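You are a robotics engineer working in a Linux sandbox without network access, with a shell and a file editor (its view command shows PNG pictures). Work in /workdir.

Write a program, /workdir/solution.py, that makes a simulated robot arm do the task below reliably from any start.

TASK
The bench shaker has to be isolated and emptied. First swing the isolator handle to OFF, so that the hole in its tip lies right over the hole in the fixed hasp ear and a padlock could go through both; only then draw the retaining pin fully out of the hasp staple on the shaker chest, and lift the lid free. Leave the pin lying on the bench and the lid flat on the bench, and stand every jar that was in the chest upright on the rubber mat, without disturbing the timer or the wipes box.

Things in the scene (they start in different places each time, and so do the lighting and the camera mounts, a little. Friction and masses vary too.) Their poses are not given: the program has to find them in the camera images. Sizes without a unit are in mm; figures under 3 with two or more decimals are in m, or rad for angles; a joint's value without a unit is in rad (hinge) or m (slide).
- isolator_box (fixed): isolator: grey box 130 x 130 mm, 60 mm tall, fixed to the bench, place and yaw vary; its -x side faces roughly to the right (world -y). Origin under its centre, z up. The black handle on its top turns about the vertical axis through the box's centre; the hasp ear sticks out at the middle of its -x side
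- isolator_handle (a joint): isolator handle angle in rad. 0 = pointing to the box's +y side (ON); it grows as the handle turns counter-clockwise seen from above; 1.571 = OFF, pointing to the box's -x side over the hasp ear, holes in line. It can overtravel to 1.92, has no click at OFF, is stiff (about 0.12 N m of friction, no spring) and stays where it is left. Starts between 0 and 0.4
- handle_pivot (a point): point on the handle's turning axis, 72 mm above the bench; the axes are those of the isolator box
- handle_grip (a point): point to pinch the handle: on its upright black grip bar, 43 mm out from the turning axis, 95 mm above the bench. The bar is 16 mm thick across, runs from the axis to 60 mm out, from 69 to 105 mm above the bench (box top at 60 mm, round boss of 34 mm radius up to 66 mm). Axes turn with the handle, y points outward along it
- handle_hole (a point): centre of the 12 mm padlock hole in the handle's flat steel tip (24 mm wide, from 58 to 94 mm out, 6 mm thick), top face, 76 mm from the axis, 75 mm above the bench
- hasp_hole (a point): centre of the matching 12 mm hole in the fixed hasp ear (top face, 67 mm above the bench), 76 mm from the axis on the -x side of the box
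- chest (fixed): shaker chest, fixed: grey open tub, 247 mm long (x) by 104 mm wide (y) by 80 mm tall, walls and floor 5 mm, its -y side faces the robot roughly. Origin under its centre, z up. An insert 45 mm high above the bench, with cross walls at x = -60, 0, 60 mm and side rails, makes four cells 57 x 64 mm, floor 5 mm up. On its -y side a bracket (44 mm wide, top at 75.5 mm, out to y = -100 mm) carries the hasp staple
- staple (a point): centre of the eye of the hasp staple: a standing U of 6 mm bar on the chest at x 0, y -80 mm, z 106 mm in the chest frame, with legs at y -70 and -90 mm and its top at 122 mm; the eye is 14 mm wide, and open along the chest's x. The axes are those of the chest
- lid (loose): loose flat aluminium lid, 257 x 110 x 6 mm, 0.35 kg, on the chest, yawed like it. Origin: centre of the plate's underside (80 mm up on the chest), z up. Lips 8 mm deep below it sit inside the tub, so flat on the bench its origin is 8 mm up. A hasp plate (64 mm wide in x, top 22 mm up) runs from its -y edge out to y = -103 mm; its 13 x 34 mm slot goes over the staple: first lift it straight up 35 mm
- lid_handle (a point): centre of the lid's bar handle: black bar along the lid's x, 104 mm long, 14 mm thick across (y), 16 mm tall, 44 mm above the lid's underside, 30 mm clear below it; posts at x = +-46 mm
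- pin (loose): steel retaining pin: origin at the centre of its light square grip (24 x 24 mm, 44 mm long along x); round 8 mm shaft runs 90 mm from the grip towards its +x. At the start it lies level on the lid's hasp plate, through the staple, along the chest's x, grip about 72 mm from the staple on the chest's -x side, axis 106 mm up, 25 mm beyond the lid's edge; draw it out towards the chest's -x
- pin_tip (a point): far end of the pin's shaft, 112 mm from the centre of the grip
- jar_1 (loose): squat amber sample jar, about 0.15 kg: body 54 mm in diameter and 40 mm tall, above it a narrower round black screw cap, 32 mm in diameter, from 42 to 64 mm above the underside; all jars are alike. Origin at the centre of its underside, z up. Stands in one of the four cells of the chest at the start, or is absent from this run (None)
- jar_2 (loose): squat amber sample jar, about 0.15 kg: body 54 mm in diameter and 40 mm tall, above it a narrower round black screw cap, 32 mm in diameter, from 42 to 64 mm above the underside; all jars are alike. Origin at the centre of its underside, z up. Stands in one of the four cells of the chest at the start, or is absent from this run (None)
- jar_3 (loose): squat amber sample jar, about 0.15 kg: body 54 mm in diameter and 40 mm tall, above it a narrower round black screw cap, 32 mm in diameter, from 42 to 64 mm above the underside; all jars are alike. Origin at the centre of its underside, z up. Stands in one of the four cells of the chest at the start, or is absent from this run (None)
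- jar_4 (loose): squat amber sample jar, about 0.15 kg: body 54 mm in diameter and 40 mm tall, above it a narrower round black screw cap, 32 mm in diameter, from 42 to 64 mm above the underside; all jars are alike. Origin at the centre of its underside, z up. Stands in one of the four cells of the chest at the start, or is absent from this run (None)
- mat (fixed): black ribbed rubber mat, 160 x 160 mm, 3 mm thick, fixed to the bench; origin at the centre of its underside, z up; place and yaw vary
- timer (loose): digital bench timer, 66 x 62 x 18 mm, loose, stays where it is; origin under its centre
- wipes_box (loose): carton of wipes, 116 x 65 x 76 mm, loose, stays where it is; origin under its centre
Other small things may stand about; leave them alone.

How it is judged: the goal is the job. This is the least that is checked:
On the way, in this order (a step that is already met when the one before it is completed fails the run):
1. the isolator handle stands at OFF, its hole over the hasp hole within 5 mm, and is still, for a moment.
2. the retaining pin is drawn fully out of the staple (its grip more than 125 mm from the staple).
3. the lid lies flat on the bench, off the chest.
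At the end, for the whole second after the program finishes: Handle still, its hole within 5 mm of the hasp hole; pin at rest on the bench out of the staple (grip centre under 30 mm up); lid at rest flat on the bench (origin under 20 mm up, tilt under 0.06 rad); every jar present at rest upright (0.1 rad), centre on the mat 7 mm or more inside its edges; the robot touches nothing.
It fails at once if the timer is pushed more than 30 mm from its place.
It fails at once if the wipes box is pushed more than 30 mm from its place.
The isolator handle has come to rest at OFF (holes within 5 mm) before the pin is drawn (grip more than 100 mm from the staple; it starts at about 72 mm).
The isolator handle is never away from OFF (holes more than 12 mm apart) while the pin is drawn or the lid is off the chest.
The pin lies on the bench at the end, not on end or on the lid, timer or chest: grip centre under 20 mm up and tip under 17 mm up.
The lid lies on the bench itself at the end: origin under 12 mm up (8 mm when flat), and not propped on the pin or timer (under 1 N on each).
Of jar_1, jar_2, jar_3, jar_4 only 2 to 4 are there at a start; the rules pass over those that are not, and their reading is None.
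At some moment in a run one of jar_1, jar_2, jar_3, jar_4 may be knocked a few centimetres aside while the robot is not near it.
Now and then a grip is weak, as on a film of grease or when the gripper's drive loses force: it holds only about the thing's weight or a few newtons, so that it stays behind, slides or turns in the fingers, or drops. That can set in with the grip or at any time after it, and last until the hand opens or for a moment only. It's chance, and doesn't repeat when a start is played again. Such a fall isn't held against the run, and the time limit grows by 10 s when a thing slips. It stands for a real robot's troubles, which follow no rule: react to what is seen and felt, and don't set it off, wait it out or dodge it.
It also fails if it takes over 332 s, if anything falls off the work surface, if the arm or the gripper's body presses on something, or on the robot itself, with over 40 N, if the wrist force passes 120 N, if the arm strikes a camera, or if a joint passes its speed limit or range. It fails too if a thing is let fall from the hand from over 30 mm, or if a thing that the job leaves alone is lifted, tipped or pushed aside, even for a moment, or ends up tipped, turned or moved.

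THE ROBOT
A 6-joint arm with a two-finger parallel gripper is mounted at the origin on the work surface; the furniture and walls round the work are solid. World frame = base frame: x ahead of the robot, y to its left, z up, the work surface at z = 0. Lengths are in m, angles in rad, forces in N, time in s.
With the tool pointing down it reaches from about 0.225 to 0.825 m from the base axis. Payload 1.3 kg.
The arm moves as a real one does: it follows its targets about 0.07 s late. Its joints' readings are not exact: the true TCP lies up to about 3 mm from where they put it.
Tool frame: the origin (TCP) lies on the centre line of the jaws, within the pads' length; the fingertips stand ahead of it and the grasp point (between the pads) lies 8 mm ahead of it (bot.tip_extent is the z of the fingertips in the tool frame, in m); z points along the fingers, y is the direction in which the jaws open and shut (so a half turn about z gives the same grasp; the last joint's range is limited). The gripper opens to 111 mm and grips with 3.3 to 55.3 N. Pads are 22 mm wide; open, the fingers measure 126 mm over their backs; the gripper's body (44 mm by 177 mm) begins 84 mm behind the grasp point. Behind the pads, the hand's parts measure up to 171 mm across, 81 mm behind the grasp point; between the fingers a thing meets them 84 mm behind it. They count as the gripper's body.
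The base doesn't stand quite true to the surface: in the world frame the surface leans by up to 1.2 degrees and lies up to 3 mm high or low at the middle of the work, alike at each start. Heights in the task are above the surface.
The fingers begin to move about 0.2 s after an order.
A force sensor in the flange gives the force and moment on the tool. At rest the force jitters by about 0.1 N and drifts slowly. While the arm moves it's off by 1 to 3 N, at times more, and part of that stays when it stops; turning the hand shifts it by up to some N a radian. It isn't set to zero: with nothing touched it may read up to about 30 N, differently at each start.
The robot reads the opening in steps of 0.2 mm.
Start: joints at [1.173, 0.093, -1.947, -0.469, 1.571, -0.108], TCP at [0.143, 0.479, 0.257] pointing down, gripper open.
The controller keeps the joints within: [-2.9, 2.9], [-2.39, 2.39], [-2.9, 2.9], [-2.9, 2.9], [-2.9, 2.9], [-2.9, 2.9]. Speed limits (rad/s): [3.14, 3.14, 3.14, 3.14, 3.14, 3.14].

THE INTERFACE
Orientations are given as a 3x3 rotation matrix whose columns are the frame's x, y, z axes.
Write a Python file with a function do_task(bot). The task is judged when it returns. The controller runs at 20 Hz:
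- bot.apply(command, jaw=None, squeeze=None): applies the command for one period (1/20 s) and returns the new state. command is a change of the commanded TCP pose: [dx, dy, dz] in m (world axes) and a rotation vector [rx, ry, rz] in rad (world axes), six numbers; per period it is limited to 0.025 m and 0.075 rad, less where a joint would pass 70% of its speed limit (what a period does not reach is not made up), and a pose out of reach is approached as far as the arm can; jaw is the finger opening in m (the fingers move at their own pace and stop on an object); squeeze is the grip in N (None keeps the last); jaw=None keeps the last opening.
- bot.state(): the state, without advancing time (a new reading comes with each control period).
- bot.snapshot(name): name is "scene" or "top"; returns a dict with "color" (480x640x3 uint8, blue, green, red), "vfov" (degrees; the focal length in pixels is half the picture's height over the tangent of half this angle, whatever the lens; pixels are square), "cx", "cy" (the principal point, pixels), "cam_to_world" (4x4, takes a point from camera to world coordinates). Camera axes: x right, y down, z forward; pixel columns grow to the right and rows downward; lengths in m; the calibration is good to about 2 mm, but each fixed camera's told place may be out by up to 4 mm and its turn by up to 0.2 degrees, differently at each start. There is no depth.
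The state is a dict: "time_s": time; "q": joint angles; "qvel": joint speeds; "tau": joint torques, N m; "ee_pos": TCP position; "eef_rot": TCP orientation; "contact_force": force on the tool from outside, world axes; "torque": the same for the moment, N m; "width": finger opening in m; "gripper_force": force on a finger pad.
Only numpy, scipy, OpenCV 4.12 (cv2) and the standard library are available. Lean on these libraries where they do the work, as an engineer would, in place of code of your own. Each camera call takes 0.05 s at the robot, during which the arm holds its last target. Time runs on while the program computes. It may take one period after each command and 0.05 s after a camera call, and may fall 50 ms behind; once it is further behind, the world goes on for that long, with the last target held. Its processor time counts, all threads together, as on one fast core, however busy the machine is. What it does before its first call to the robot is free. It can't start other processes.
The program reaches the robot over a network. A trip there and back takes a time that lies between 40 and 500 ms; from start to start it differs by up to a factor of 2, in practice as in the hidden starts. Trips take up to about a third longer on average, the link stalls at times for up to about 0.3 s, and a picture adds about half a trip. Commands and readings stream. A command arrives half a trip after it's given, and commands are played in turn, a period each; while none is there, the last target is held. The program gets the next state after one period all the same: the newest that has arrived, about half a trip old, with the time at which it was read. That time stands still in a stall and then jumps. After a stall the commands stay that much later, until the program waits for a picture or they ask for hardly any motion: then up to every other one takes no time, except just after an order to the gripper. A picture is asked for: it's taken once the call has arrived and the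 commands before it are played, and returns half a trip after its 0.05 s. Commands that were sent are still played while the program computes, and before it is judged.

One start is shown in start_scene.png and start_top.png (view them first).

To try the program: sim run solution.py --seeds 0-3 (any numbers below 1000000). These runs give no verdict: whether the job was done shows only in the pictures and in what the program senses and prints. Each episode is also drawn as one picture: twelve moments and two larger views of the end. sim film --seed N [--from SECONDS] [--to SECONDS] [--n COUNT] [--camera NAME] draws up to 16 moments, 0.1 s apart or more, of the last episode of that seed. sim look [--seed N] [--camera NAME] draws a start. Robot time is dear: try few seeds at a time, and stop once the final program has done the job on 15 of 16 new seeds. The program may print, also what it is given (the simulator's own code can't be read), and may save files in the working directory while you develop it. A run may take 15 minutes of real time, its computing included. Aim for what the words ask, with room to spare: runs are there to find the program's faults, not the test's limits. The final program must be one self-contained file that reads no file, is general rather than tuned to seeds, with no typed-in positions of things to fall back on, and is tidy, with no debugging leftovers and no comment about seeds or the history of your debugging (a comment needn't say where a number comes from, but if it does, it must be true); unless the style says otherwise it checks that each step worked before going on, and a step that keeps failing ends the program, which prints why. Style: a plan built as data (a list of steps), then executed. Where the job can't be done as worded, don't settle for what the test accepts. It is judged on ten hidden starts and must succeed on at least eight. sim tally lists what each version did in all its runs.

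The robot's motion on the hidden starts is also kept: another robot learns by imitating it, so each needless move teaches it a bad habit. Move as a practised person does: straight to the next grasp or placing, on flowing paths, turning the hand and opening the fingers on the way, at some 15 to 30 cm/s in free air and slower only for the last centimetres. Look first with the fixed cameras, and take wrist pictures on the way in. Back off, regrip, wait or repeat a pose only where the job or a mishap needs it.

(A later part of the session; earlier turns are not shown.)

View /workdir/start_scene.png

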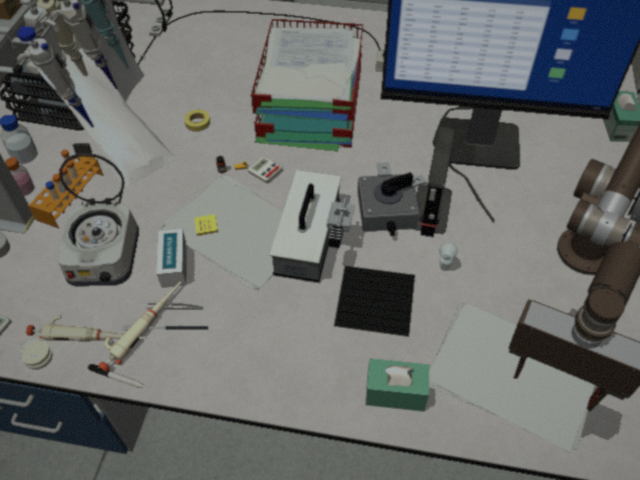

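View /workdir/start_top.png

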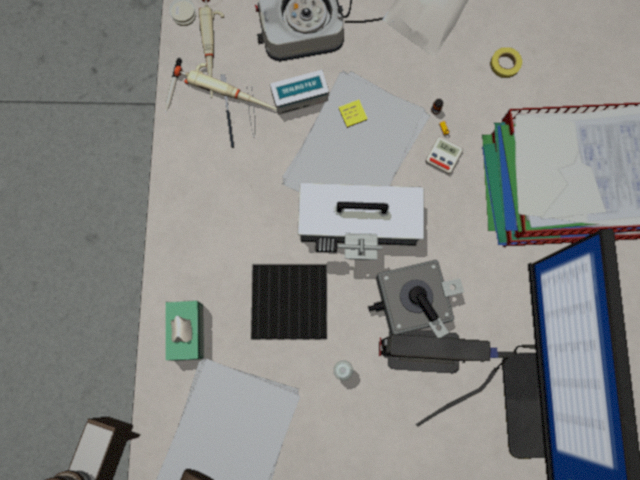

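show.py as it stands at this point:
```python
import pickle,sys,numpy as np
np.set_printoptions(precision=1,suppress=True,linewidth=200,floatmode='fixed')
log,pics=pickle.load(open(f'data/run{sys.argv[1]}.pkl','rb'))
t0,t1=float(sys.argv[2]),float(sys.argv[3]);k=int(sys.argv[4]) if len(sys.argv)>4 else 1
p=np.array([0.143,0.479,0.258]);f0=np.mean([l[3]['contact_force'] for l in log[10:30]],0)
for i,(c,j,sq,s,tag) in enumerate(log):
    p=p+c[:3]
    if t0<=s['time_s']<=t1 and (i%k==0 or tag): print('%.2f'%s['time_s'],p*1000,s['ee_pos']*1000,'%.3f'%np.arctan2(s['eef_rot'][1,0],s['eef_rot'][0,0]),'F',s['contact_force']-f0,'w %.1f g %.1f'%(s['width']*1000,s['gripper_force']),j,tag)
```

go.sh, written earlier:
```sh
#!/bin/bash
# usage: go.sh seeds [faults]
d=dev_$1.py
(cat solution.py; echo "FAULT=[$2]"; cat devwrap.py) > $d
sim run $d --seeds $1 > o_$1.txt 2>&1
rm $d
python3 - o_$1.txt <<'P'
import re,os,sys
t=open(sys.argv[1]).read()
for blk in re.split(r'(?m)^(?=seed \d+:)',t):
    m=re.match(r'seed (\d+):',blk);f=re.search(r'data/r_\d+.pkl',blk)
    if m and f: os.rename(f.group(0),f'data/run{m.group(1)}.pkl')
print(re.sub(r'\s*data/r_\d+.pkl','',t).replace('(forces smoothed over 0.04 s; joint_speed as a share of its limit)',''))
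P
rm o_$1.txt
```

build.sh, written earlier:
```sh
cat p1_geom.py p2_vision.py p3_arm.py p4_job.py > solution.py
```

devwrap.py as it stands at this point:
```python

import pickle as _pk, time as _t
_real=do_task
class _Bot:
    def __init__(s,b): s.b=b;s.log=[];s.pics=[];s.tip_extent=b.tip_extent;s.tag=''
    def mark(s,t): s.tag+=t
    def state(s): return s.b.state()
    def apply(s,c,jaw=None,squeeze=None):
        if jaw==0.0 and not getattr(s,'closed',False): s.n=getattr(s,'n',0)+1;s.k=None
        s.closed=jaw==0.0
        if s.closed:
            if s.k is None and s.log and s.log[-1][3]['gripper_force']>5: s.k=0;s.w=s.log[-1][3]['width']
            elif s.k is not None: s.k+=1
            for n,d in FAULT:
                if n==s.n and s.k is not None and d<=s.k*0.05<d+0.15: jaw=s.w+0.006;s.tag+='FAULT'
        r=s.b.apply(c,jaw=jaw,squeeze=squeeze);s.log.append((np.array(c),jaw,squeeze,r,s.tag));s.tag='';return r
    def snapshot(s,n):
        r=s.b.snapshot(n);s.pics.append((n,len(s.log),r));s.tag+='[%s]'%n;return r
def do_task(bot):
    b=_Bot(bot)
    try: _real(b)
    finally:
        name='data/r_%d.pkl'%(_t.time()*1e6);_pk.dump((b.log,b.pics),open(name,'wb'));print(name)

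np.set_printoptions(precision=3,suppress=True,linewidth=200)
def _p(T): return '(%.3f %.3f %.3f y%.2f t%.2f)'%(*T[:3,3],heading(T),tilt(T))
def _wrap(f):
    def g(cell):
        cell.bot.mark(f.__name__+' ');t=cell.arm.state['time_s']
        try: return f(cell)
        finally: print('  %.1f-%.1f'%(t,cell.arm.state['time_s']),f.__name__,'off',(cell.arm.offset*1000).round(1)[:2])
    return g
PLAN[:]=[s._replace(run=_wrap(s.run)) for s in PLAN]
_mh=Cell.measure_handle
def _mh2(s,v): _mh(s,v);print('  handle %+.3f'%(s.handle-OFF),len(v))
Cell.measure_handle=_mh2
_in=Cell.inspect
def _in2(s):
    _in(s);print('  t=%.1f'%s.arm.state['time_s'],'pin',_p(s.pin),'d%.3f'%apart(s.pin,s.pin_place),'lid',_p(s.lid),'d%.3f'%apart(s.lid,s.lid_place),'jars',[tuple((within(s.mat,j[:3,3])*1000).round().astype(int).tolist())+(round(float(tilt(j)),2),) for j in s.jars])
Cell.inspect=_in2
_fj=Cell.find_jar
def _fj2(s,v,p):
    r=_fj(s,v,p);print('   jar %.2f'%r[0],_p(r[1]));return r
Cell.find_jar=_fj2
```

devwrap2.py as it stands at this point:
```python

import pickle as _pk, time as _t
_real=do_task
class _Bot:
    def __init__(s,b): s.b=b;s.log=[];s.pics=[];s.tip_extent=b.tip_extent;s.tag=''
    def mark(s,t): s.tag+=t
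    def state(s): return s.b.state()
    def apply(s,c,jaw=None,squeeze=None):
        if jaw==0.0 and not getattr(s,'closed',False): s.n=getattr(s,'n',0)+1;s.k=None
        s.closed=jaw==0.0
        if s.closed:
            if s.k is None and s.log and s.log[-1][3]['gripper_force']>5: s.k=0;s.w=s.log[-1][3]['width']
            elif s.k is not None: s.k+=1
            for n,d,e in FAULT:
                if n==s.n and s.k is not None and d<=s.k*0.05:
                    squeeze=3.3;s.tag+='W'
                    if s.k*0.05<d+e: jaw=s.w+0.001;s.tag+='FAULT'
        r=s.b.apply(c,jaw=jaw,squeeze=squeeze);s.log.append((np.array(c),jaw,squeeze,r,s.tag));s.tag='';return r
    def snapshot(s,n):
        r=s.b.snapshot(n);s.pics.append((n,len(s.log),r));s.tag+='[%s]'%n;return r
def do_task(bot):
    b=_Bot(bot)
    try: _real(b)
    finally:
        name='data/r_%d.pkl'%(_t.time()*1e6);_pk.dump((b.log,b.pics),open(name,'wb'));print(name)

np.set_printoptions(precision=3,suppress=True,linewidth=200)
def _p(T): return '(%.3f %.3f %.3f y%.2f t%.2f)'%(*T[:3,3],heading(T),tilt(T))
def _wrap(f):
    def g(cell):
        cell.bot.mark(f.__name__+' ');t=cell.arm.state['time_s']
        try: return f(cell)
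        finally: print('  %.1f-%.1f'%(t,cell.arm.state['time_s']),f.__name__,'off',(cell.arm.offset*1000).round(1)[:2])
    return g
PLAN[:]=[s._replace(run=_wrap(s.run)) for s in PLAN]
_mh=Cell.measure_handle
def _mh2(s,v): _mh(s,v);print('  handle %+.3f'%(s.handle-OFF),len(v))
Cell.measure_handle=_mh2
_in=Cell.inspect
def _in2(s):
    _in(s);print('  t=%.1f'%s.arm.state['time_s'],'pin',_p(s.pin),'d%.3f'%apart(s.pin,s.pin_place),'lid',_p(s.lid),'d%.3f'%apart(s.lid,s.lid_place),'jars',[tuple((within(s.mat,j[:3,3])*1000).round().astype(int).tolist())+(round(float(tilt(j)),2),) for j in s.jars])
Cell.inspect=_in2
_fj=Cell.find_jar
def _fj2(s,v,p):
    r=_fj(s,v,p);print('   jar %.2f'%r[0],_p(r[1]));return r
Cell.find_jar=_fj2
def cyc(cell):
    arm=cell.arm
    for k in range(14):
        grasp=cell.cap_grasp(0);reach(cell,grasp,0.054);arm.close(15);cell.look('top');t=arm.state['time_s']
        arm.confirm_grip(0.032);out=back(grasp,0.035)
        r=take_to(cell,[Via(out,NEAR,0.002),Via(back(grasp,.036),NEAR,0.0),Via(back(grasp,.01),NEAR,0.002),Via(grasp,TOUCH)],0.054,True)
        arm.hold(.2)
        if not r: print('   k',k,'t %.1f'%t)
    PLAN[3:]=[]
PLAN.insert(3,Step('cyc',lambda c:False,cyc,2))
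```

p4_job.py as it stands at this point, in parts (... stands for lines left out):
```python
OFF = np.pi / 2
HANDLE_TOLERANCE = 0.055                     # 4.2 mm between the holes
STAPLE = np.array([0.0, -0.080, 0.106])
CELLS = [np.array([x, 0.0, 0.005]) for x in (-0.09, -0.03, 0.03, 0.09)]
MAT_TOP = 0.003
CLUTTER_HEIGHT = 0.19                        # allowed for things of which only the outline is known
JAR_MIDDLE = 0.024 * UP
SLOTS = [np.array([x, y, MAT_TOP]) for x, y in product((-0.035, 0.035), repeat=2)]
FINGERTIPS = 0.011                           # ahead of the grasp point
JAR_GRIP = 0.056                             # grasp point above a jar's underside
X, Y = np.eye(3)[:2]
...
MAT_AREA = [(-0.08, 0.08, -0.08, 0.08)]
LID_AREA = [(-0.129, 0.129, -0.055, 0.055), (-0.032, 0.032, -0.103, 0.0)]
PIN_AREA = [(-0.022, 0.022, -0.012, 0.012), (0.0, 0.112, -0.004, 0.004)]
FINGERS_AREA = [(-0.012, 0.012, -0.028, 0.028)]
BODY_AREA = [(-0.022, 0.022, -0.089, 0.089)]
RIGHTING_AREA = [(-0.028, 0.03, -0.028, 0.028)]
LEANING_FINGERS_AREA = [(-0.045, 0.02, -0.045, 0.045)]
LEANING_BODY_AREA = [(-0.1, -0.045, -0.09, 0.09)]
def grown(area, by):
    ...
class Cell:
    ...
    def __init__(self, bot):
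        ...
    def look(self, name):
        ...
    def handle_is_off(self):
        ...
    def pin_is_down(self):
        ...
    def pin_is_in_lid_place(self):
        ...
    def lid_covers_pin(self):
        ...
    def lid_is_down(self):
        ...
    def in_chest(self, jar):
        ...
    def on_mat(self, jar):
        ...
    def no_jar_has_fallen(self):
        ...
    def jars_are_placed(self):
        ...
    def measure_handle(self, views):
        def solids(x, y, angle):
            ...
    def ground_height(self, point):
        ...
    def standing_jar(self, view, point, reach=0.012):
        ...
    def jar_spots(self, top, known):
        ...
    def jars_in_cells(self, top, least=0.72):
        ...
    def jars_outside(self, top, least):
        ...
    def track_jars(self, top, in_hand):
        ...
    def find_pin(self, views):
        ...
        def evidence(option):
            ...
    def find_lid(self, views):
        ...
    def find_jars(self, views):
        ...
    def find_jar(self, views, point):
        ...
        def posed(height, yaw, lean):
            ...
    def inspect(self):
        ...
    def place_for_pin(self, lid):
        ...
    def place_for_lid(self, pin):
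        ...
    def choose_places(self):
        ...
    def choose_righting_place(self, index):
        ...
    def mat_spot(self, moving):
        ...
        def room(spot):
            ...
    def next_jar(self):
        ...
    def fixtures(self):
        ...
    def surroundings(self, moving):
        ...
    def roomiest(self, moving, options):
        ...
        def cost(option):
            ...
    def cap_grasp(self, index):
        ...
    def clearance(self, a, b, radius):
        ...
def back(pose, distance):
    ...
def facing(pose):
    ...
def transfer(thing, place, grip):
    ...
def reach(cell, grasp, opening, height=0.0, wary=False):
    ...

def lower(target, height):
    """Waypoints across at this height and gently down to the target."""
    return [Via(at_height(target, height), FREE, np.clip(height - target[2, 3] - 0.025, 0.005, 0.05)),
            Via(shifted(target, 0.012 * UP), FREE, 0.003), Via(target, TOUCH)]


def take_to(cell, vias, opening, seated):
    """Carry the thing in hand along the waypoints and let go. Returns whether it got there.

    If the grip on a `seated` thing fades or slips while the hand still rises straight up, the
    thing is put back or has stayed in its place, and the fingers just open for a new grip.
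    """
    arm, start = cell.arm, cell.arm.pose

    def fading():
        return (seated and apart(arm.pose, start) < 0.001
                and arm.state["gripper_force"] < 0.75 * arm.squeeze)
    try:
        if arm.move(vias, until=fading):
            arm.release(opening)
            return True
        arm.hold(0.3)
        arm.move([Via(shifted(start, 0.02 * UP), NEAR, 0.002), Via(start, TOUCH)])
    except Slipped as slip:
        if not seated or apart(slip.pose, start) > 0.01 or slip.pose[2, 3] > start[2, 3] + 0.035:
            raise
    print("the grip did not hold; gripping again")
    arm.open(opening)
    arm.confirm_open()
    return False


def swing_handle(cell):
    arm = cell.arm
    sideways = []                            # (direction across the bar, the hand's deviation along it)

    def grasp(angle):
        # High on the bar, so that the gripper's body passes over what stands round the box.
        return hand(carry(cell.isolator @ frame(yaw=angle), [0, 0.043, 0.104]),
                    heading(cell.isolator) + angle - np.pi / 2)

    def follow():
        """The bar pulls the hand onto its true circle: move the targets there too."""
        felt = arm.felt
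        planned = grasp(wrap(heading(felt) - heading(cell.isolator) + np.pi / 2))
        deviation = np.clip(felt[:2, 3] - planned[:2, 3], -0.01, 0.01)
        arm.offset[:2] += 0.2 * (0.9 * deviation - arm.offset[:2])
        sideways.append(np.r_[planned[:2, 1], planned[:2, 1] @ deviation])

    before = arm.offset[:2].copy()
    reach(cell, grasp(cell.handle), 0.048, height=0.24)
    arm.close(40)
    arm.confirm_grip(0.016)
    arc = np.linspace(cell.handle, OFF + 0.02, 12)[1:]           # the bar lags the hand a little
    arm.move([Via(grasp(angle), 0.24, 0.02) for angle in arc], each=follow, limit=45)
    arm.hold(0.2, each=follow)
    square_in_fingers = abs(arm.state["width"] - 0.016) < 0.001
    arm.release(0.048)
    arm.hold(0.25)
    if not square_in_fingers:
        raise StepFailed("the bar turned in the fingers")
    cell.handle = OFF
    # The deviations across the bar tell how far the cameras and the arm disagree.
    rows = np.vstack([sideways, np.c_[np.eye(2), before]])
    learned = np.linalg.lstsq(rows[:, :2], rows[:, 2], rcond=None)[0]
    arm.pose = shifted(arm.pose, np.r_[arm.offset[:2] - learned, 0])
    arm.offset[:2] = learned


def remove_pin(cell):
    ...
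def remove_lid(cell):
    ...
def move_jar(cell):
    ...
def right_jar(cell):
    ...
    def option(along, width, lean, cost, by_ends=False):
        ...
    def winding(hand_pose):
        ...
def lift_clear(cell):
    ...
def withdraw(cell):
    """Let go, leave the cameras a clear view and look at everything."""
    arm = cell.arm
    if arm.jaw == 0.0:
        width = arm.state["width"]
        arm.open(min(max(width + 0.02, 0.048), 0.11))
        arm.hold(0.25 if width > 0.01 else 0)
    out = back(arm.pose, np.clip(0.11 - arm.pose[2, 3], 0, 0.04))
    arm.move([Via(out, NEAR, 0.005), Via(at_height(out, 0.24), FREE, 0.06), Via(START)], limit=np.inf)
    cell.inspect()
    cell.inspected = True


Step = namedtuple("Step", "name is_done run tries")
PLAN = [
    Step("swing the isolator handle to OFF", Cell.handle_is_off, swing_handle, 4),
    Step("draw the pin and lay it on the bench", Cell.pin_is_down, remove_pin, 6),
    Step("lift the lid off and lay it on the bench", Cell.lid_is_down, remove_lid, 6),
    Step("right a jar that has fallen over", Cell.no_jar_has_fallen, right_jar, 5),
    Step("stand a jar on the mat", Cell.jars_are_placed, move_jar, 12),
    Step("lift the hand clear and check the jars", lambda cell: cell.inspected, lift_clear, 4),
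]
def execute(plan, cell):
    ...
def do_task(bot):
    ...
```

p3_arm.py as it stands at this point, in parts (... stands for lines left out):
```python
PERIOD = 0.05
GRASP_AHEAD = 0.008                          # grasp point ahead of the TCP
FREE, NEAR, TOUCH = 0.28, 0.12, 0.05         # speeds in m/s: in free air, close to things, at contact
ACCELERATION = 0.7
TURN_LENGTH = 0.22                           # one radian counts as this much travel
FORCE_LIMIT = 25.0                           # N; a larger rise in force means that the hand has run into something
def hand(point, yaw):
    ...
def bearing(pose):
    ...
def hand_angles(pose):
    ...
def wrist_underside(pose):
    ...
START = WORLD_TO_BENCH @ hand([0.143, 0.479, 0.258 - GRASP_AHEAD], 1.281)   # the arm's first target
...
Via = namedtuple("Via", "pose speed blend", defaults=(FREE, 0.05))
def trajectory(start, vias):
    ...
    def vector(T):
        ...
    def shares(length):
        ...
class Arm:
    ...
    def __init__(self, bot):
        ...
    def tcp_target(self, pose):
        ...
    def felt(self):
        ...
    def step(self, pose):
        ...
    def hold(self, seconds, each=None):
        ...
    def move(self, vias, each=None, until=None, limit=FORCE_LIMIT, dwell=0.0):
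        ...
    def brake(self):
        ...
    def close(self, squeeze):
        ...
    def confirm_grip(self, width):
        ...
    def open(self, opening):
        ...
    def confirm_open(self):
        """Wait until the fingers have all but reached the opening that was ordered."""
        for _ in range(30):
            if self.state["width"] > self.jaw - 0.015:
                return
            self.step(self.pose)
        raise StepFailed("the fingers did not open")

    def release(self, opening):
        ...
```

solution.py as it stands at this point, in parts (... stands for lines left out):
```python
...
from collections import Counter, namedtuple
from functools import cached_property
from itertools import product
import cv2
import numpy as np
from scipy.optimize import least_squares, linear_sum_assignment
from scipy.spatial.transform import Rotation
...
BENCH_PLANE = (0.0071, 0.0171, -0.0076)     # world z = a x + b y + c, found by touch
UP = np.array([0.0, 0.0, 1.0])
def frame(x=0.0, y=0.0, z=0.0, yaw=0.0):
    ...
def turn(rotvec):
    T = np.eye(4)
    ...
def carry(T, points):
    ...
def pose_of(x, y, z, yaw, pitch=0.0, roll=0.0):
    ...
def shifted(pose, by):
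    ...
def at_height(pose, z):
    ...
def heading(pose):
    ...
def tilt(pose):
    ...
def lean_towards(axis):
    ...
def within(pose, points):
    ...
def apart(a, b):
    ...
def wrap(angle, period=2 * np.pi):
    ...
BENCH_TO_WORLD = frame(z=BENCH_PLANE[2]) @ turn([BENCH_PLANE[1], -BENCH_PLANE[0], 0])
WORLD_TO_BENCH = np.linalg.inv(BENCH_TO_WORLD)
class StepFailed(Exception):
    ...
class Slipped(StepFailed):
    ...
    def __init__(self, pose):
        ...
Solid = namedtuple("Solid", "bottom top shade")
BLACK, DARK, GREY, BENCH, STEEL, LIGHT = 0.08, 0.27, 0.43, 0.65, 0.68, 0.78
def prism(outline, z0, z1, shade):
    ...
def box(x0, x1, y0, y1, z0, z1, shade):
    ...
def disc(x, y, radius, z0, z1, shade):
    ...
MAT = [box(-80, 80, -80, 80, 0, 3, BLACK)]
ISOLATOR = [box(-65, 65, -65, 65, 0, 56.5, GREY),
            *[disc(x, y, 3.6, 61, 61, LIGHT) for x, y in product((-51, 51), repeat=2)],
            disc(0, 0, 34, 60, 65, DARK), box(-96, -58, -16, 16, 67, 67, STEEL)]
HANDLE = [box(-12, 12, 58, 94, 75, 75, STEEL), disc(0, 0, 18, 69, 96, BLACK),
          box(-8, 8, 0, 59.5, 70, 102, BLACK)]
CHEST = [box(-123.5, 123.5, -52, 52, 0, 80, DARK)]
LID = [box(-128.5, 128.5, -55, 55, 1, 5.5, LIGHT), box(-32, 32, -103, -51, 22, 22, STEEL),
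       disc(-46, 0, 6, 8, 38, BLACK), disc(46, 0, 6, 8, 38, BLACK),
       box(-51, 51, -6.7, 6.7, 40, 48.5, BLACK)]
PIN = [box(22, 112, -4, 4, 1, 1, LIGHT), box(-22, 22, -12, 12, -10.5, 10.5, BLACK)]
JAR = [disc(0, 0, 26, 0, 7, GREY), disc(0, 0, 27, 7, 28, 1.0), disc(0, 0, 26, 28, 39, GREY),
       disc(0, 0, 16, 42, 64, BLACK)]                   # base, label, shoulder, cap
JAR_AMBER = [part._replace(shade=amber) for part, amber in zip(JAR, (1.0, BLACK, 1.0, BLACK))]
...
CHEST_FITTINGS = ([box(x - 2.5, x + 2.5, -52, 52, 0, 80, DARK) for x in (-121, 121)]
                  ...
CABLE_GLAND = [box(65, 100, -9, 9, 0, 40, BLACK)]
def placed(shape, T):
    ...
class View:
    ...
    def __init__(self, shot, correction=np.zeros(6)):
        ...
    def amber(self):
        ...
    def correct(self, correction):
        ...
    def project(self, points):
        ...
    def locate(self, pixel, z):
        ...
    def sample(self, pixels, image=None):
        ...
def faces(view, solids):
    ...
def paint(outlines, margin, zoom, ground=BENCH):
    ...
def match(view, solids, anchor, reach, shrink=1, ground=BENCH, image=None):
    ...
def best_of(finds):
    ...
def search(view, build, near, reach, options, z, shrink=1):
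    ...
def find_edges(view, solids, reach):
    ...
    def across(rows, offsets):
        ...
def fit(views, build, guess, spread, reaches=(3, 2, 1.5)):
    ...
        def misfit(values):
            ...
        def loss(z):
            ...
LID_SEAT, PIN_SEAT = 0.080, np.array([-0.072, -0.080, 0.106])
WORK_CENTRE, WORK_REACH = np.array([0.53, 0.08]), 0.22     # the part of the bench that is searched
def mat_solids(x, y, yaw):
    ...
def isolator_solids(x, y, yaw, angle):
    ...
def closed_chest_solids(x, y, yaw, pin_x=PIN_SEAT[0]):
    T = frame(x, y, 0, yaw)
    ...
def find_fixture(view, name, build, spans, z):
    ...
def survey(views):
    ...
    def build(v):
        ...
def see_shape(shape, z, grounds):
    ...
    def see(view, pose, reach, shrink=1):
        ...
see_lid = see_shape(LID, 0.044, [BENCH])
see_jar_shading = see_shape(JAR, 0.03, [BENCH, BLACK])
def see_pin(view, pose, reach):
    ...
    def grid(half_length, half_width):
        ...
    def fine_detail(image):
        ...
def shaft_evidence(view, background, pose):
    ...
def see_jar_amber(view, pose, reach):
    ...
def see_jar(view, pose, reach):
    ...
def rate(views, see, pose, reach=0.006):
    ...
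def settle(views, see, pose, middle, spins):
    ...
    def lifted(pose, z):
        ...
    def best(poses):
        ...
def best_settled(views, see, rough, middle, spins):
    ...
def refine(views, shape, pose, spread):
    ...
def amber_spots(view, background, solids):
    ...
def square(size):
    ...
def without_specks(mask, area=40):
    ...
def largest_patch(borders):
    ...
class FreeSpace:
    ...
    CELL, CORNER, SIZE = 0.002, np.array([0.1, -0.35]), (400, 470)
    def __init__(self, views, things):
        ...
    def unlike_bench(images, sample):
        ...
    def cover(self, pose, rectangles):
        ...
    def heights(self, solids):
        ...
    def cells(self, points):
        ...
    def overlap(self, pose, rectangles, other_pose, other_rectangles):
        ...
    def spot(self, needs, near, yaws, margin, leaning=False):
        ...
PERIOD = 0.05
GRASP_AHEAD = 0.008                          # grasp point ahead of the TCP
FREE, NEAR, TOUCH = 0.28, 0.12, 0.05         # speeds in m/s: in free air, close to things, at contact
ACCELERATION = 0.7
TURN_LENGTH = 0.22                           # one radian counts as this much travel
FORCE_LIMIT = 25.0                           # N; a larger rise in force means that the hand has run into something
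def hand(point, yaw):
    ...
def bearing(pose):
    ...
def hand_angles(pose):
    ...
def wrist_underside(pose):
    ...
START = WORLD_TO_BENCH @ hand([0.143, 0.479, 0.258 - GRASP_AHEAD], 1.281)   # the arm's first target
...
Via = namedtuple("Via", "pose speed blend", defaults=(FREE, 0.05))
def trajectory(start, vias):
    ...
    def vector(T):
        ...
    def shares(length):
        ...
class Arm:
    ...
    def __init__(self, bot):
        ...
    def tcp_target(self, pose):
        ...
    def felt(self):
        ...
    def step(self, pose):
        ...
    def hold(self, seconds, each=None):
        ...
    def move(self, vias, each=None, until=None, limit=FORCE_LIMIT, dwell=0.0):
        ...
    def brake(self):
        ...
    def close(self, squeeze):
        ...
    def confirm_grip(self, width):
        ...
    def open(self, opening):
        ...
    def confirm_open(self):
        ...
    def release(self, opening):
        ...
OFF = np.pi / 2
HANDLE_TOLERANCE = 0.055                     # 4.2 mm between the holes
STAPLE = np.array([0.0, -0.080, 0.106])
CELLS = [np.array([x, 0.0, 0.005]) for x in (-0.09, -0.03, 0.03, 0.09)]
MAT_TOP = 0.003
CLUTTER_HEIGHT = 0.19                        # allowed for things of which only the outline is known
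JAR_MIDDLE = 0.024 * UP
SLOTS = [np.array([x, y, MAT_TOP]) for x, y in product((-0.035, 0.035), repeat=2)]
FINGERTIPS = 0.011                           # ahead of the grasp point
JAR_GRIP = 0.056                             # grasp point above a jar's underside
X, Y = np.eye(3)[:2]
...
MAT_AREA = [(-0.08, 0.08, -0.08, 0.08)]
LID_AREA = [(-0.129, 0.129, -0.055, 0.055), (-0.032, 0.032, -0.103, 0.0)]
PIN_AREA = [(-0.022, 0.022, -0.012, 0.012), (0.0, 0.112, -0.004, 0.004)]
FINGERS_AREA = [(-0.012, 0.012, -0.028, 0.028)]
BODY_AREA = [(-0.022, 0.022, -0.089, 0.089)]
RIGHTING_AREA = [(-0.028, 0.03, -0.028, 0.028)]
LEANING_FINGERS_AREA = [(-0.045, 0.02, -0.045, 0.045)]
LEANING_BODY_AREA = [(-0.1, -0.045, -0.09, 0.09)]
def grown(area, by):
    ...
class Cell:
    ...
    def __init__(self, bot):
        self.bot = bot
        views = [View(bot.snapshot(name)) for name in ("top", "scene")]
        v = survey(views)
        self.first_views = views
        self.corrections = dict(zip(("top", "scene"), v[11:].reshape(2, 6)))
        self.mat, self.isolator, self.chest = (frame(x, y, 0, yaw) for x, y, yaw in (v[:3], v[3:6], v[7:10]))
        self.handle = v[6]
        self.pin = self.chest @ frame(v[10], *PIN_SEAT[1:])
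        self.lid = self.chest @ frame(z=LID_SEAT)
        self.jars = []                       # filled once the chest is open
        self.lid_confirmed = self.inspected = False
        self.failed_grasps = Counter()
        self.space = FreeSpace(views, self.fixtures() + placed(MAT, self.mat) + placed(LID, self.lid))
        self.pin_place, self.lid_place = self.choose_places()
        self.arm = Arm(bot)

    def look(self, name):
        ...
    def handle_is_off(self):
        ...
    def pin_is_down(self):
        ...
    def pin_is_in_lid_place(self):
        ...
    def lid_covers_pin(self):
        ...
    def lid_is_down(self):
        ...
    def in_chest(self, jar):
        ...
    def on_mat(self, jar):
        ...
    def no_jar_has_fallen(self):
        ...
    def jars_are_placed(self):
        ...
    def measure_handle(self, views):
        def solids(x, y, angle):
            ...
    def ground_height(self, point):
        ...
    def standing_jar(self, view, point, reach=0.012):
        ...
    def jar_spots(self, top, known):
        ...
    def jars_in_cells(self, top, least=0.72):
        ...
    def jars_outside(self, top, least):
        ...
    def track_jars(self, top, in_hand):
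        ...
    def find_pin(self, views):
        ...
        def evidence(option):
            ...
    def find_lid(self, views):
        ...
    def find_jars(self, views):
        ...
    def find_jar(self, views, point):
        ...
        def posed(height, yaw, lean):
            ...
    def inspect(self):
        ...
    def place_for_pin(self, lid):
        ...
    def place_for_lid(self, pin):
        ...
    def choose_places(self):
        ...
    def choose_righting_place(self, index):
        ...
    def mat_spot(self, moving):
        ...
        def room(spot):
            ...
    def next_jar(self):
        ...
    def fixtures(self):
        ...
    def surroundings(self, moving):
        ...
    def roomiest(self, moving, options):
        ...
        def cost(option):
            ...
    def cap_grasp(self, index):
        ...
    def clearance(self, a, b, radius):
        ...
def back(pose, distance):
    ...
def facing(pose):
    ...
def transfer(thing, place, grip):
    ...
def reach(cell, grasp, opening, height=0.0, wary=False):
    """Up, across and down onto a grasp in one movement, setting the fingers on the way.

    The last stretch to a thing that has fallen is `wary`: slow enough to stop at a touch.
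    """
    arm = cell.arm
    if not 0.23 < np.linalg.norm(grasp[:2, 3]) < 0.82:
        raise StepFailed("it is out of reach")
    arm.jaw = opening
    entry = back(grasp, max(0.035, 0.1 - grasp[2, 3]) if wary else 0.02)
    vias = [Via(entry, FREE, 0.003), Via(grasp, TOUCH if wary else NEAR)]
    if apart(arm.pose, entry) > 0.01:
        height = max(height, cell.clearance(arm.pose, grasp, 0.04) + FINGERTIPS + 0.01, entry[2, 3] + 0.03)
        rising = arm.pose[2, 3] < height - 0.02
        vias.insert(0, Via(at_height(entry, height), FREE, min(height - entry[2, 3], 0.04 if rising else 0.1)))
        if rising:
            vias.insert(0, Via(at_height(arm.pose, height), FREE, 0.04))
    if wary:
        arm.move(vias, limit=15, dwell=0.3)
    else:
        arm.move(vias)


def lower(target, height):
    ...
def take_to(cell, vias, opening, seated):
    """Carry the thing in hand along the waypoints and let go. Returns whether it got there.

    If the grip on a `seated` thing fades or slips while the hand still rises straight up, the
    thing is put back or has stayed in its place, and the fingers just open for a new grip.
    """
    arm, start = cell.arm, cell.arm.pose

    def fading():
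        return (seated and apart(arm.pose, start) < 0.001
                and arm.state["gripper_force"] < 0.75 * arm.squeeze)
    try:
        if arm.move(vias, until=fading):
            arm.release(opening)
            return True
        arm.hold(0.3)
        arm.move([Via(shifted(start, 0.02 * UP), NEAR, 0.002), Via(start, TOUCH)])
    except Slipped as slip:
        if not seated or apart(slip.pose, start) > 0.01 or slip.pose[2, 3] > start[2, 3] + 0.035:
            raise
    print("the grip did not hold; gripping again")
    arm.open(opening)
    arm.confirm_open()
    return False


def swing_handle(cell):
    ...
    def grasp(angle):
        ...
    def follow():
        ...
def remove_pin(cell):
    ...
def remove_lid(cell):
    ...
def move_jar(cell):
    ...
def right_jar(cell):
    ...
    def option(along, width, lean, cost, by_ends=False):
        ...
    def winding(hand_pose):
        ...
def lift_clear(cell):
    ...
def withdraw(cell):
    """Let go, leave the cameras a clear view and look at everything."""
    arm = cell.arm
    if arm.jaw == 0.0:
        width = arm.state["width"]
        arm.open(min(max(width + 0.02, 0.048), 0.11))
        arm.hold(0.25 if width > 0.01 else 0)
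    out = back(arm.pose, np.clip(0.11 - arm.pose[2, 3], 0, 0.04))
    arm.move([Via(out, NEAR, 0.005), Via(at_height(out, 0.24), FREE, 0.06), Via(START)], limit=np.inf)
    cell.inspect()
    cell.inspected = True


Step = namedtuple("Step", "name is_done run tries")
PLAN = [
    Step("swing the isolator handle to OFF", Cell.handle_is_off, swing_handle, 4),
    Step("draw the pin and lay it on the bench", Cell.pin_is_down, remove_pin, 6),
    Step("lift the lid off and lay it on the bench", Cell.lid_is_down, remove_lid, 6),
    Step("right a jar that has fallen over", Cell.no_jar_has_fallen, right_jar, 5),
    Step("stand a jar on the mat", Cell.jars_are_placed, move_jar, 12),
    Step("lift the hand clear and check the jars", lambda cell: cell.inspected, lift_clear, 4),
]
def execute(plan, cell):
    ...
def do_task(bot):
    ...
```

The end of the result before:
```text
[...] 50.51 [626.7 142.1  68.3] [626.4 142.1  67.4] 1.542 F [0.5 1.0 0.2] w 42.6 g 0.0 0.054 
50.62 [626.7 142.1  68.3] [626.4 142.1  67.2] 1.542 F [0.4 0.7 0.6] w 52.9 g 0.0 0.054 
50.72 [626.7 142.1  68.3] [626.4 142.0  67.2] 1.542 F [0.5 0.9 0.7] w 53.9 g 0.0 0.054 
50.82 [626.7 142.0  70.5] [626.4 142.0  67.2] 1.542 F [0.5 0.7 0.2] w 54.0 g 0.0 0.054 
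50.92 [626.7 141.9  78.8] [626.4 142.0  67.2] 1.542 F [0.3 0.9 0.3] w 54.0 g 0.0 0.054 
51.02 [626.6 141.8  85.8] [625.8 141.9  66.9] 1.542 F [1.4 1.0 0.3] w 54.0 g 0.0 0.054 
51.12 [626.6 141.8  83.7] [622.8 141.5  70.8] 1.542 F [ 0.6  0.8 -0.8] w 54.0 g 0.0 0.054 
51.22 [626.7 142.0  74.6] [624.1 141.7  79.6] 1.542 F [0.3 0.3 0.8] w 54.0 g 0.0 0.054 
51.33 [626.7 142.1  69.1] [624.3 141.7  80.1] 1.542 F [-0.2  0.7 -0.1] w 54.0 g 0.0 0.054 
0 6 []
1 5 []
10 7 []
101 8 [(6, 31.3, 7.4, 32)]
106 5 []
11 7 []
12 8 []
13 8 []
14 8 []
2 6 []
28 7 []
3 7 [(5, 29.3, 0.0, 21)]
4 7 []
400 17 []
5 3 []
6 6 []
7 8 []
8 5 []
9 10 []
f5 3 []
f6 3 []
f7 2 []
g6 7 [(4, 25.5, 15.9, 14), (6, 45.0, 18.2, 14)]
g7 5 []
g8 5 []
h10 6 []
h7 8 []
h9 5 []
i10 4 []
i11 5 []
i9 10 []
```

```bash
cd /workdir && python3 - <<'E'
s=open('p4_job.py').read()
def rep(a,b):
    global s
    assert s.count(a)==1,a
    s=s.replace(a,b)
rep('''            vias.insert(0, Via(at_height(arm.pose, height), FREE, 0.04))
''','''            vias.insert(0, Via(at_height(arm.pose, height), FREE, 0.04))
    elif arm.pose[2, 3] < entry[2, 3]:
        del vias[0]
''')
rep('''    thing is put back or has stayed in its place, and the fingers just open for a new grip.
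''','''    thing is put back or has stayed in its place, and the fingers just open for a new grip.
    If that grip fails too, so does the step.
''')
rep('''    arm, start = cell.arm, cell.arm.pose

''','''    arm, start = cell.arm, cell.arm.pose
    second_grip, cell.regripping = cell.regripping, False

''')
rep('''        arm.move([Via(shifted(start, 0.02 * UP), NEAR, 0.002), Via(start, TOUCH)])
''','''        arm.move([Via(at_height(start, min(arm.pose[2, 3], start[2, 3] + 0.02)), NEAR, 0.002), Via(start, TOUCH)])
''')
rep('''    print("the grip did not hold; gripping again")
''','''    if second_grip:
        raise StepFailed("the second grip did not hold either")
    print("the grip did not hold; gripping again")
    cell.regripping = True
''')
rep("self.lid_confirmed = self.inspected = False","self.lid_confirmed = self.inspected = self.regripping = False")
rep("move_jar, 12)","move_jar, 16)")
rep("remove_lid, 6)","remove_lid, 8)")
open('p4_job.py','w').write(s)
E
sh build.sh; awk 'length>120{print FNR": "length}' solution.py; python3 - <<'E'
s=open('/workdir/devwrap0.py').read()
s=s.replace("""            for n,d in FAULT:
                if n==s.n and s.k is not None and d<=s.k*0.05<d+0.15: jaw=s.w+0.006;s.tag+='FAULT'""","""            for n,d,e in FAULT:
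                if n==s.n and s.k is not None and d<=s.k*0.05:
                    squeeze=3.3;s.tag+='W'
                    if s.k*0.05<d+e: jaw=s.w+0.002;s.tag+='FAULT'""")
open('/workdir/devwrap.py','w').write(s)
E
OMP_NUM_THREADS=1 ./go.sh 100 "(3,0,0),(5,0,0.6),(6,0,0),(8,0.05,0.5)"; cp devwrap0.py devwrap.py
```

```text
seed 100: ran (55.29 s, 0.68 s of it while the program computed)
  peaks : {'wrist_N': 34.01, 'joint_speed': 0.39}
  printed:
      1.0-7.0 swing_handle off [-0.2  5.5]
      handle +0.008 1
      7.0-11.5 remove_pin off [-0.2  5.5]
    the grip did not hold; gripping again
      11.5-16.0 remove_lid off [-0.2  5.5]
      16.0-19.5 remove_lid off [-0.2  5.5]
    the grip did not hold; gripping again
      19.5-23.9 move_jar off [-0.2  5.5]
      23.9-25.8 move_jar off [-0.2  5.5]
    stand a jar on the mat: the second grip did not hold either
      handle +0.004 2
      t=29.5 pin (0.588 0.322 0.012 y-1.68 t0.00) d0.004 lid (0.689 0.376 0.008 y-1.78 t0.00) d0.003 jars [(210, -67, 5, 0.0), (210, -127, 5, 0.0)]
      29.5-36.2 move_jar off [-0.2  5.5]
    the grip did not hold; gripping again
      36.2-41.2 move_jar off [-0.2  5.5]
      41.2-42.1 move_jar off [-0.2  5.5]
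    stand a jar on the mat: the hand ran into something
      handle +0.008 2
      t=45.5 pin (0.588 0.322 0.012 y-1.68 t0.00) d0.004 lid (0.689 0.376 0.008 y-1.78 t0.00) d0.003 jars [(201, -129, 5, 0.0), (-36, 39, 3, 0.0)]
      45.5-52.5 move_jar off [-0.2  5.5]
      52.5-53.6 lift_clear off [-0.2  5.5]
    done
seed 100 drawn, picture: /workdir/pics/film_179_100.png
1 run
```

```bash
cd /workdir && python3 show.py 100 39.2 42.8 1 | cut -c1-125
```

```text
39.24 [649.4  78.6  67.4] [649.6  79.7  67.5] 1.464 F [ 0.7 -0.1 -0.7] w 43.0 g 0.0 0.0 
39.28 [649.4  78.6  67.4] [649.5  80.0  67.4] 1.464 F [ 0.6  0.6 -0.5] w 36.8 g 0.0 0.0 
39.34 [649.4  78.6  67.4] [648.3  80.2  67.1] 1.467 F [-9.7  0.4 12.1] w 31.6 g 15.0 0.0 
39.39 [649.4  78.6  68.0] [648.3  80.2  67.2] 1.466 F [-8.1  0.1  7.8] w 31.6 g 15.0 0.0 
39.43 [649.4  78.6  69.6] [648.3  80.2  67.2] 1.466 F [-8.1 -0.4  7.8] w 31.6 g 15.0 0.033603 WFAULT
39.50 [649.4  78.5  73.0] [648.3  80.2  67.2] 1.466 F [-7.8  0.1  8.2] w 31.6 g 15.0 0.033603 WFAULT
39.54 [649.3  78.5  78.1] [648.3  80.2  67.2] 1.466 F [-7.5 -0.1  8.0] w 31.6 g 15.0 0.033603 WFAULT
39.60 [649.3  78.3  84.1] [648.4  80.3  67.0] 1.469 F [-6.0  0.1  7.0] w 32.0 g 3.3 0.033603 WFAULT
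39.64 [649.3  78.3  88.5] [648.3  80.4  67.0] 1.473 F [-6.0  0.1  6.2] w 32.0 g 3.3 0.033603 WFAULT
39.67 [649.2  78.2  91.5] [648.3  80.4  67.0] 1.473 F [-4.0  0.1  4.8] w 31.8 g 3.3 0.033603 WFAULT
39.75 [649.2  78.2  93.0] [645.4  79.9  67.4] 1.471 F [ 0.8 -0.5 -3.3] w 31.8 g 3.3 0.033603 WFAULT
39.79 [649.2  78.2  93.0] [643.8  79.2  69.6] 1.469 F [ 0.1  0.6 -2.7] w 32.7 g 0.2 0.033603 WFAULT
39.84 [649.2  78.2  93.0] [644.6  78.8  76.2] 1.468 F [-0.2 -0.1  0.1] w 33.3 g 0.2 0.033603 WFAULT
39.88 [649.2  78.2  93.0] [646.0  78.8  81.1] 1.467 F [ 0.6 -0.3  0.6] w 33.5 g 0.2 0.033603 WFAULT
39.94 [649.2  78.2  93.0] [648.0  78.6  88.1] 1.466 F [1.4 0.1 0.4] w 33.5 g 0.0 0.0 W
40.00 [649.2  78.2  93.0] [648.7  78.5  90.5] 1.465 F [ 1.1 -0.7  0.1] w 33.7 g 0.0 0.0 W
40.05 [649.2  78.2  93.0] [648.3  78.4  90.5] 1.464 F [ 0.7 -0.4 -0.5] w 33.7 g 0.0 0.0 W
40.09 [649.2  78.2  92.5] [648.1  78.4  90.4] 1.464 F [ 1.0 -0.3 -0.7] w 33.7 g 0.0 0.0 W
40.12 [649.2  78.2  90.8] [648.2  78.3  90.5] 1.463 F [ 1.1 -0.3 -0.9] w 33.7 g 0.0 0.0 W
40.17 [649.3  78.3  87.5] [648.3  78.3  90.8] 1.463 F [ 1.1 -0.1 -0.8] w 33.7 g 0.0 0.0 W
40.24 [649.3  78.4  84.0] [648.3  78.3  91.2] 1.463 F [ 1.3 -0.3 -0.8] w 33.7 g 0.0 0.0 W
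40.29 [649.3  78.4  81.4] [648.5  78.3  91.2] 1.462 F [ 1.6 -0.2 -0.8] w 31.8 g 0.0 0.0 W
40.35 [649.3  78.4  78.9] [648.5  78.2  91.3] 1.462 F [ 1.0 -0.3 -0.9] w 24.9 g 0.0 0.0 W
40.39 [649.3  78.4  78.9] [649.3  78.3  91.7] 1.462 F [ 1.3  0.2 -0.5] w 18.9 g 0.0 0.0 W
40.44 [649.3  78.4  78.9] [651.5  78.5  92.3] 1.462 F [0.8 0.0 1.0] w 11.2 g 0.0 0.0 W
40.49 [649.3  78.4  78.9] [652.0  78.4  90.1] 1.462 F [ 0.5 -0.8  0.6] w 4.3 g 0.0 0.0 W
40.54 [649.3  78.4  78.9] [652.1  78.4  86.6] 1.462 F [-1.9  0.4  7.9] w 1.5 g 8.1 0.054 
40.55 [649.3  78.4  78.9] [652.4  78.4  86.7] 1.462 F [-2.9 -0.0  9.0] w 1.5 g 5.7 0.054 
40.55 [649.3  78.4  78.9] [652.4  78.4  86.7] 1.462 F [-2.9 -0.0  9.0] w 1.5 g 5.7 0.054 
40.69 [649.3  78.4  78.9] [653.9  78.5  86.6] 1.462 F [-2.3  0.1  9.6] w 0.6 g 5.4 0.054 
40.74 [649.3  78.4  78.9] [653.9  78.5  86.7] 1.462 F [-1.7  0.1  7.2] w 0.6 g 3.5 0.054 
40.77 [649.3  78.4  78.9] [653.9  78.5  86.7] 1.462 F [-1.6  0.4  7.9] w 0.6 g 3.8 0.054 
40.82 [649.3  78.4  78.9] [653.9  78.5  86.6] 1.462 F [-1.6  0.3  8.4] w 0.6 g 4.0 0.054 
40.89 [649.3  78.4  78.9] [653.9  78.5  86.6] 1.462 F [-1.8  0.3  8.6] w 0.6 g 4.2 0.054 
40.94 [649.3  78.4  78.9] [653.9  78.5  86.6] 1.462 F [-1.7  0.5  8.2] w 0.6 g 4.2 0.054 
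40.99 [649.3  78.4  78.9] [654.9  78.3  86.8] 1.462 F [4.0 0.2 5.0] w 3.9 g 2.5 0.054 
41.05 [649.3  78.4  78.9] [654.9  77.7  86.8] 1.461 F [ 3.4 -0.4  6.1] w 11.4 g 2.7 0.054 
41.09 [649.3  78.4  78.9] [654.8  77.4  86.9] 1.461 F [ 2.1 -0.2  6.1] w 17.8 g 2.8 0.054 
41.12 [649.3  78.4  78.9] [654.9  77.2  86.9] 1.461 F [2.7 0.1 5.9] w 22.8 g 2.9 0.054 
41.20 [649.3  78.4  78.9] [655.4  76.5  87.0] 1.459 F [ 3.1 -0.3  6.9] w 34.6 g 8.0 0.054 
41.24 [649.3  78.4  78.9] [655.8  76.1  87.1] 1.455 F [6.6 0.5 8.1] w 41.1 g 11.3 0.054 
41.27 [649.3  78.4  78.3] [656.1  75.6  87.3] 1.450 F [9.5 1.0 4.4] w 45.3 g 4.9 0.054 move_jar 
41.34 [649.3  78.5  76.7] [655.9  74.9  87.6] 1.444 F [3.4 0.3 8.1] w 52.0 g 14.3 0.054 
41.39 [649.4  78.5  73.4] [655.8  74.8  87.6] 1.445 F [-0.8  0.0 14.5] w 52.2 g 18.2 0.054 
41.43 [649.4  78.6  70.0] [655.8  74.8  87.6] 1.446 F [-1.8 -0.5 14.6] w 52.2 g 17.9 0.054 
41.49 [649.4  78.6  68.1] [655.8  74.8  87.6] 1.446 F [-2.3 -0.9 15.1] w 52.2 g 18.1 0.054 
41.54 [649.4  78.6  67.4] [655.9  74.8  87.5] 1.445 F [-7.0 -0.8 22.3] w 52.0 g 22.4 0.054 
41.59 [649.4  78.6  67.4] [656.1  74.9  87.3] 1.444 F [-14.6  -1.5  31.3] w 51.6 g 28.7 0.054 
41.62 [649.4  78.6  67.4] [656.2  74.9  87.3] 1.443 F [-14.3  -2.0  30.8] w 51.4 g 30.2 0.054 
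41.69 [649.6  78.5  68.0] [657.0  75.0  87.2] 1.441 F [-13.3  -2.6  31.6] w 49.6 g 31.0 0.054 
41.74 [650.1  78.3  69.3] [657.1  74.9  87.2] 1.441 F [-13.5  -2.1  31.7] w 49.4 g 31.7 0.054 
41.79 [651.1  77.7  72.3] [657.1  74.9  87.1] 1.441 F [-13.9  -1.4  31.7] w 49.4 g 31.6 0.054 
41.84 [652.6  76.9  76.9] [657.1  74.9  87.1] 1.441 F [-13.5  -1.5  31.2] w 49.4 g 31.8 0.054 
41.89 [654.2  76.0  81.6] [657.1  74.9  87.1] 1.441 F [-13.0  -1.8  31.5] w 49.4 g 32.2 0.054 
41.91 [655.4  75.4  84.9] [657.1  74.9  87.1] 1.441 F [-13.0  -1.9  31.2] w 49.4 g 32.1 0.054 
41.91 [655.9  75.0  86.6] [657.1  74.9  87.1] 1.441 F [-13.0  -1.9  31.2] w 49.4 g 32.1 0.054 
41.91 [656.2  74.9  87.3] [657.1  74.9  87.1] 1.441 F [-13.0  -1.9  31.2] w 49.4 g 32.1 0.054 
42.07 [656.2  74.9  87.3] [657.0  75.0  87.2] 1.440 F [-12.4  -1.5  28.7] w 49.6 g 30.5 0.054 
42.14 [656.1  74.9  87.9] [656.2  75.0  87.4] 1.442 F [-11.0  -1.2  26.7] w 51.2 g 31.6 0.054 
42.20 [656.1  74.9  89.5] [655.9  75.0  87.5] 1.442 F [-9.7 -0.7 24.5] w 51.8 g 30.5 0.054 
42.25 [656.0  74.8  92.9] [655.8  75.0  87.6] 1.443 F [-6.2 -0.9 19.8] w 52.0 g 27.0 0.054 
42.29 [655.8  74.7  98.1] [655.8  75.0  87.6] 1.443 F [-5.3 -0.5 18.8] w 52.0 g 26.0 0.054 
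42.34 [655.6  74.6 104.0] [655.8  75.0  87.6] 1.443 F [-4.8 -0.4 17.7] w 52.0 g 24.9 0.054 
42.39 [655.4  74.5 110.0] [655.8  75.0  87.6] 1.443 F [-2.7 -0.2 14.9] w 52.0 g 22.8 0.054 
42.44 [655.2  74.4 116.7] [655.7  75.0  87.8] 1.444 F [2.4 0.3 8.1] w 52.2 g 16.8 0.054 
42.50 [655.1  74.3 124.9] [654.3  75.0  88.3] 1.443 F [ 1.2 -0.7  1.9] w 53.3 g 0.0 0.054 
42.54 [655.0  74.1 134.9] [651.2  74.6  87.9] 1.443 F [ 0.9  0.1 -1.5] w 53.7 g 0.0 0.054 
42.60 [655.0  73.9 146.6] [649.5  74.6  92.4] 1.442 F [ 0.5  0.2 -1.2] w 53.9 g 0.0 0.054 
42.65 [654.9  73.7 160.0] [650.8  74.5 100.7] 1.442 F [ 0.9 -0.4 -1.0] w 54.0 g 0.0 0.054 
42.68 [654.8  73.4 173.9] [651.7  74.5 107.0] 1.443 F [ 2.0 -1.1 -1.1] w 54.0 g 0.0 0.054 
42.74 [654.6  73.2 187.9] [652.1  74.6 117.6] 1.443 F [ 1.0  0.6 -1.1] w 54.0 g 0.0 0.054 
42.78 [653.6  73.8 201.8] [651.8  74.5 125.4] 1.442 F [ 1.0  0.8 -0.9] w 54.0 g 0.0 0.054
```

```bash
cd /workdir && python3 - <<'E'
s=open('p4_job.py').read()
a=s.index('def take_to(');b=s.index('def swing_handle')
s=s[:a]+'''def take_to(cell, vias, opening, seated):
    """Carry the thing in hand along the waypoints and let go. Returns whether it got there.

    If the grip on a `seated` thing fades or slips while the hand still rises straight up, the
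    thing is put back or has stayed in its place, and the fingers just open for a new grip.
    If that grip fails too, so does the step.
    """
    arm, start = cell.arm, cell.arm.pose
    second_grip, cell.regripping = cell.regripping, False

    def fading():
        return (seated and apart(arm.pose, start) < 0.001
                and arm.state["gripper_force"] < 0.75 * arm.squeeze)
    try:
        if arm.move(vias, until=fading):
            arm.release(opening)
            return True
        arm.hold(0.3)
        near = at_height(start, min(arm.pose[2, 3], start[2, 3] + 0.02))
        arm.move([Via(near, NEAR, 0.002), Via(start, TOUCH)], dwell=0.3)
        arm.open(opening)
    except Slipped as slip:
        if not seated or apart(slip.pose, start) > 0.01 or slip.pose[2, 3] > start[2, 3] + 0.035:
            raise
        arm.open(opening)                    # above the thing, or the fingers would drag over its top
        arm.move([Via(at_height(start, max(arm.pose[2, 3], start[2, 3] + 0.035)), NEAR)])
    if second_grip:
        raise StepFailed("the second grip did not hold either")
    print("the grip did not hold; gripping again")
    cell.regripping = True
    arm.confirm_open()
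    return False


'''+s[b:]
s=s.replace('''    if arm.jaw == 0.0:
        width''','''    cell.regripping = False
    if arm.jaw == 0.0:
        width''')
open('p4_job.py','w').write(s)
s=open('p3_arm.py').read()
s=s.replace("self.jaw - 0.015","self.jaw - 0.008")
open('p3_arm.py','w').write(s)
E
sh build.sh; sed -i 's/jaw=s.w+0.001/jaw=s.w+0.002/' devwrap2.py; cp devwrap2.py devwrap.py; OMP_NUM_THREADS=1 ./go.sh 100 "(3,0.05,0.5),(5,0.05,0.5),(7,0,0.6),(9,0,0.75),(11,0.1,0.4),(13,0.05,0.9),(15,0,0),(17,0.05,0.6)"; cp devwrap0.py devwrap.py
```

```text
seed 100: ran (55.85 s, 0.58 s of it while the program computed)
  peaks : {'wrist_N': 10.28, 'joint_speed': 0.41}
  printed:
      1.0-7.0 swing_handle off [-0.1  5.8]
      handle +0.011 1
      7.0-11.5 remove_pin off [-0.1  5.8]
    the grip did not hold; gripping again
      11.5-16.5 remove_lid off [-0.1  5.8]
      16.5-20.0 remove_lid off [-0.1  5.8]
    the grip did not hold; gripping again
       k 0 t 22.3
    the grip did not hold; gripping again
       k 2 t 27.0
    the grip did not hold; gripping again
       k 4 t 31.5
    the grip did not hold; gripping again
       k 6 t 35.9
    the grip did not hold; gripping again
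       k 8 t 40.7
    the grip did not hold; gripping again
       k 10 t 45.5
    the grip did not hold; gripping again
       k 12 t 49.8
    done
seed 100 drawn, picture: /workdir/pics/film_180_100.png
1 run
```

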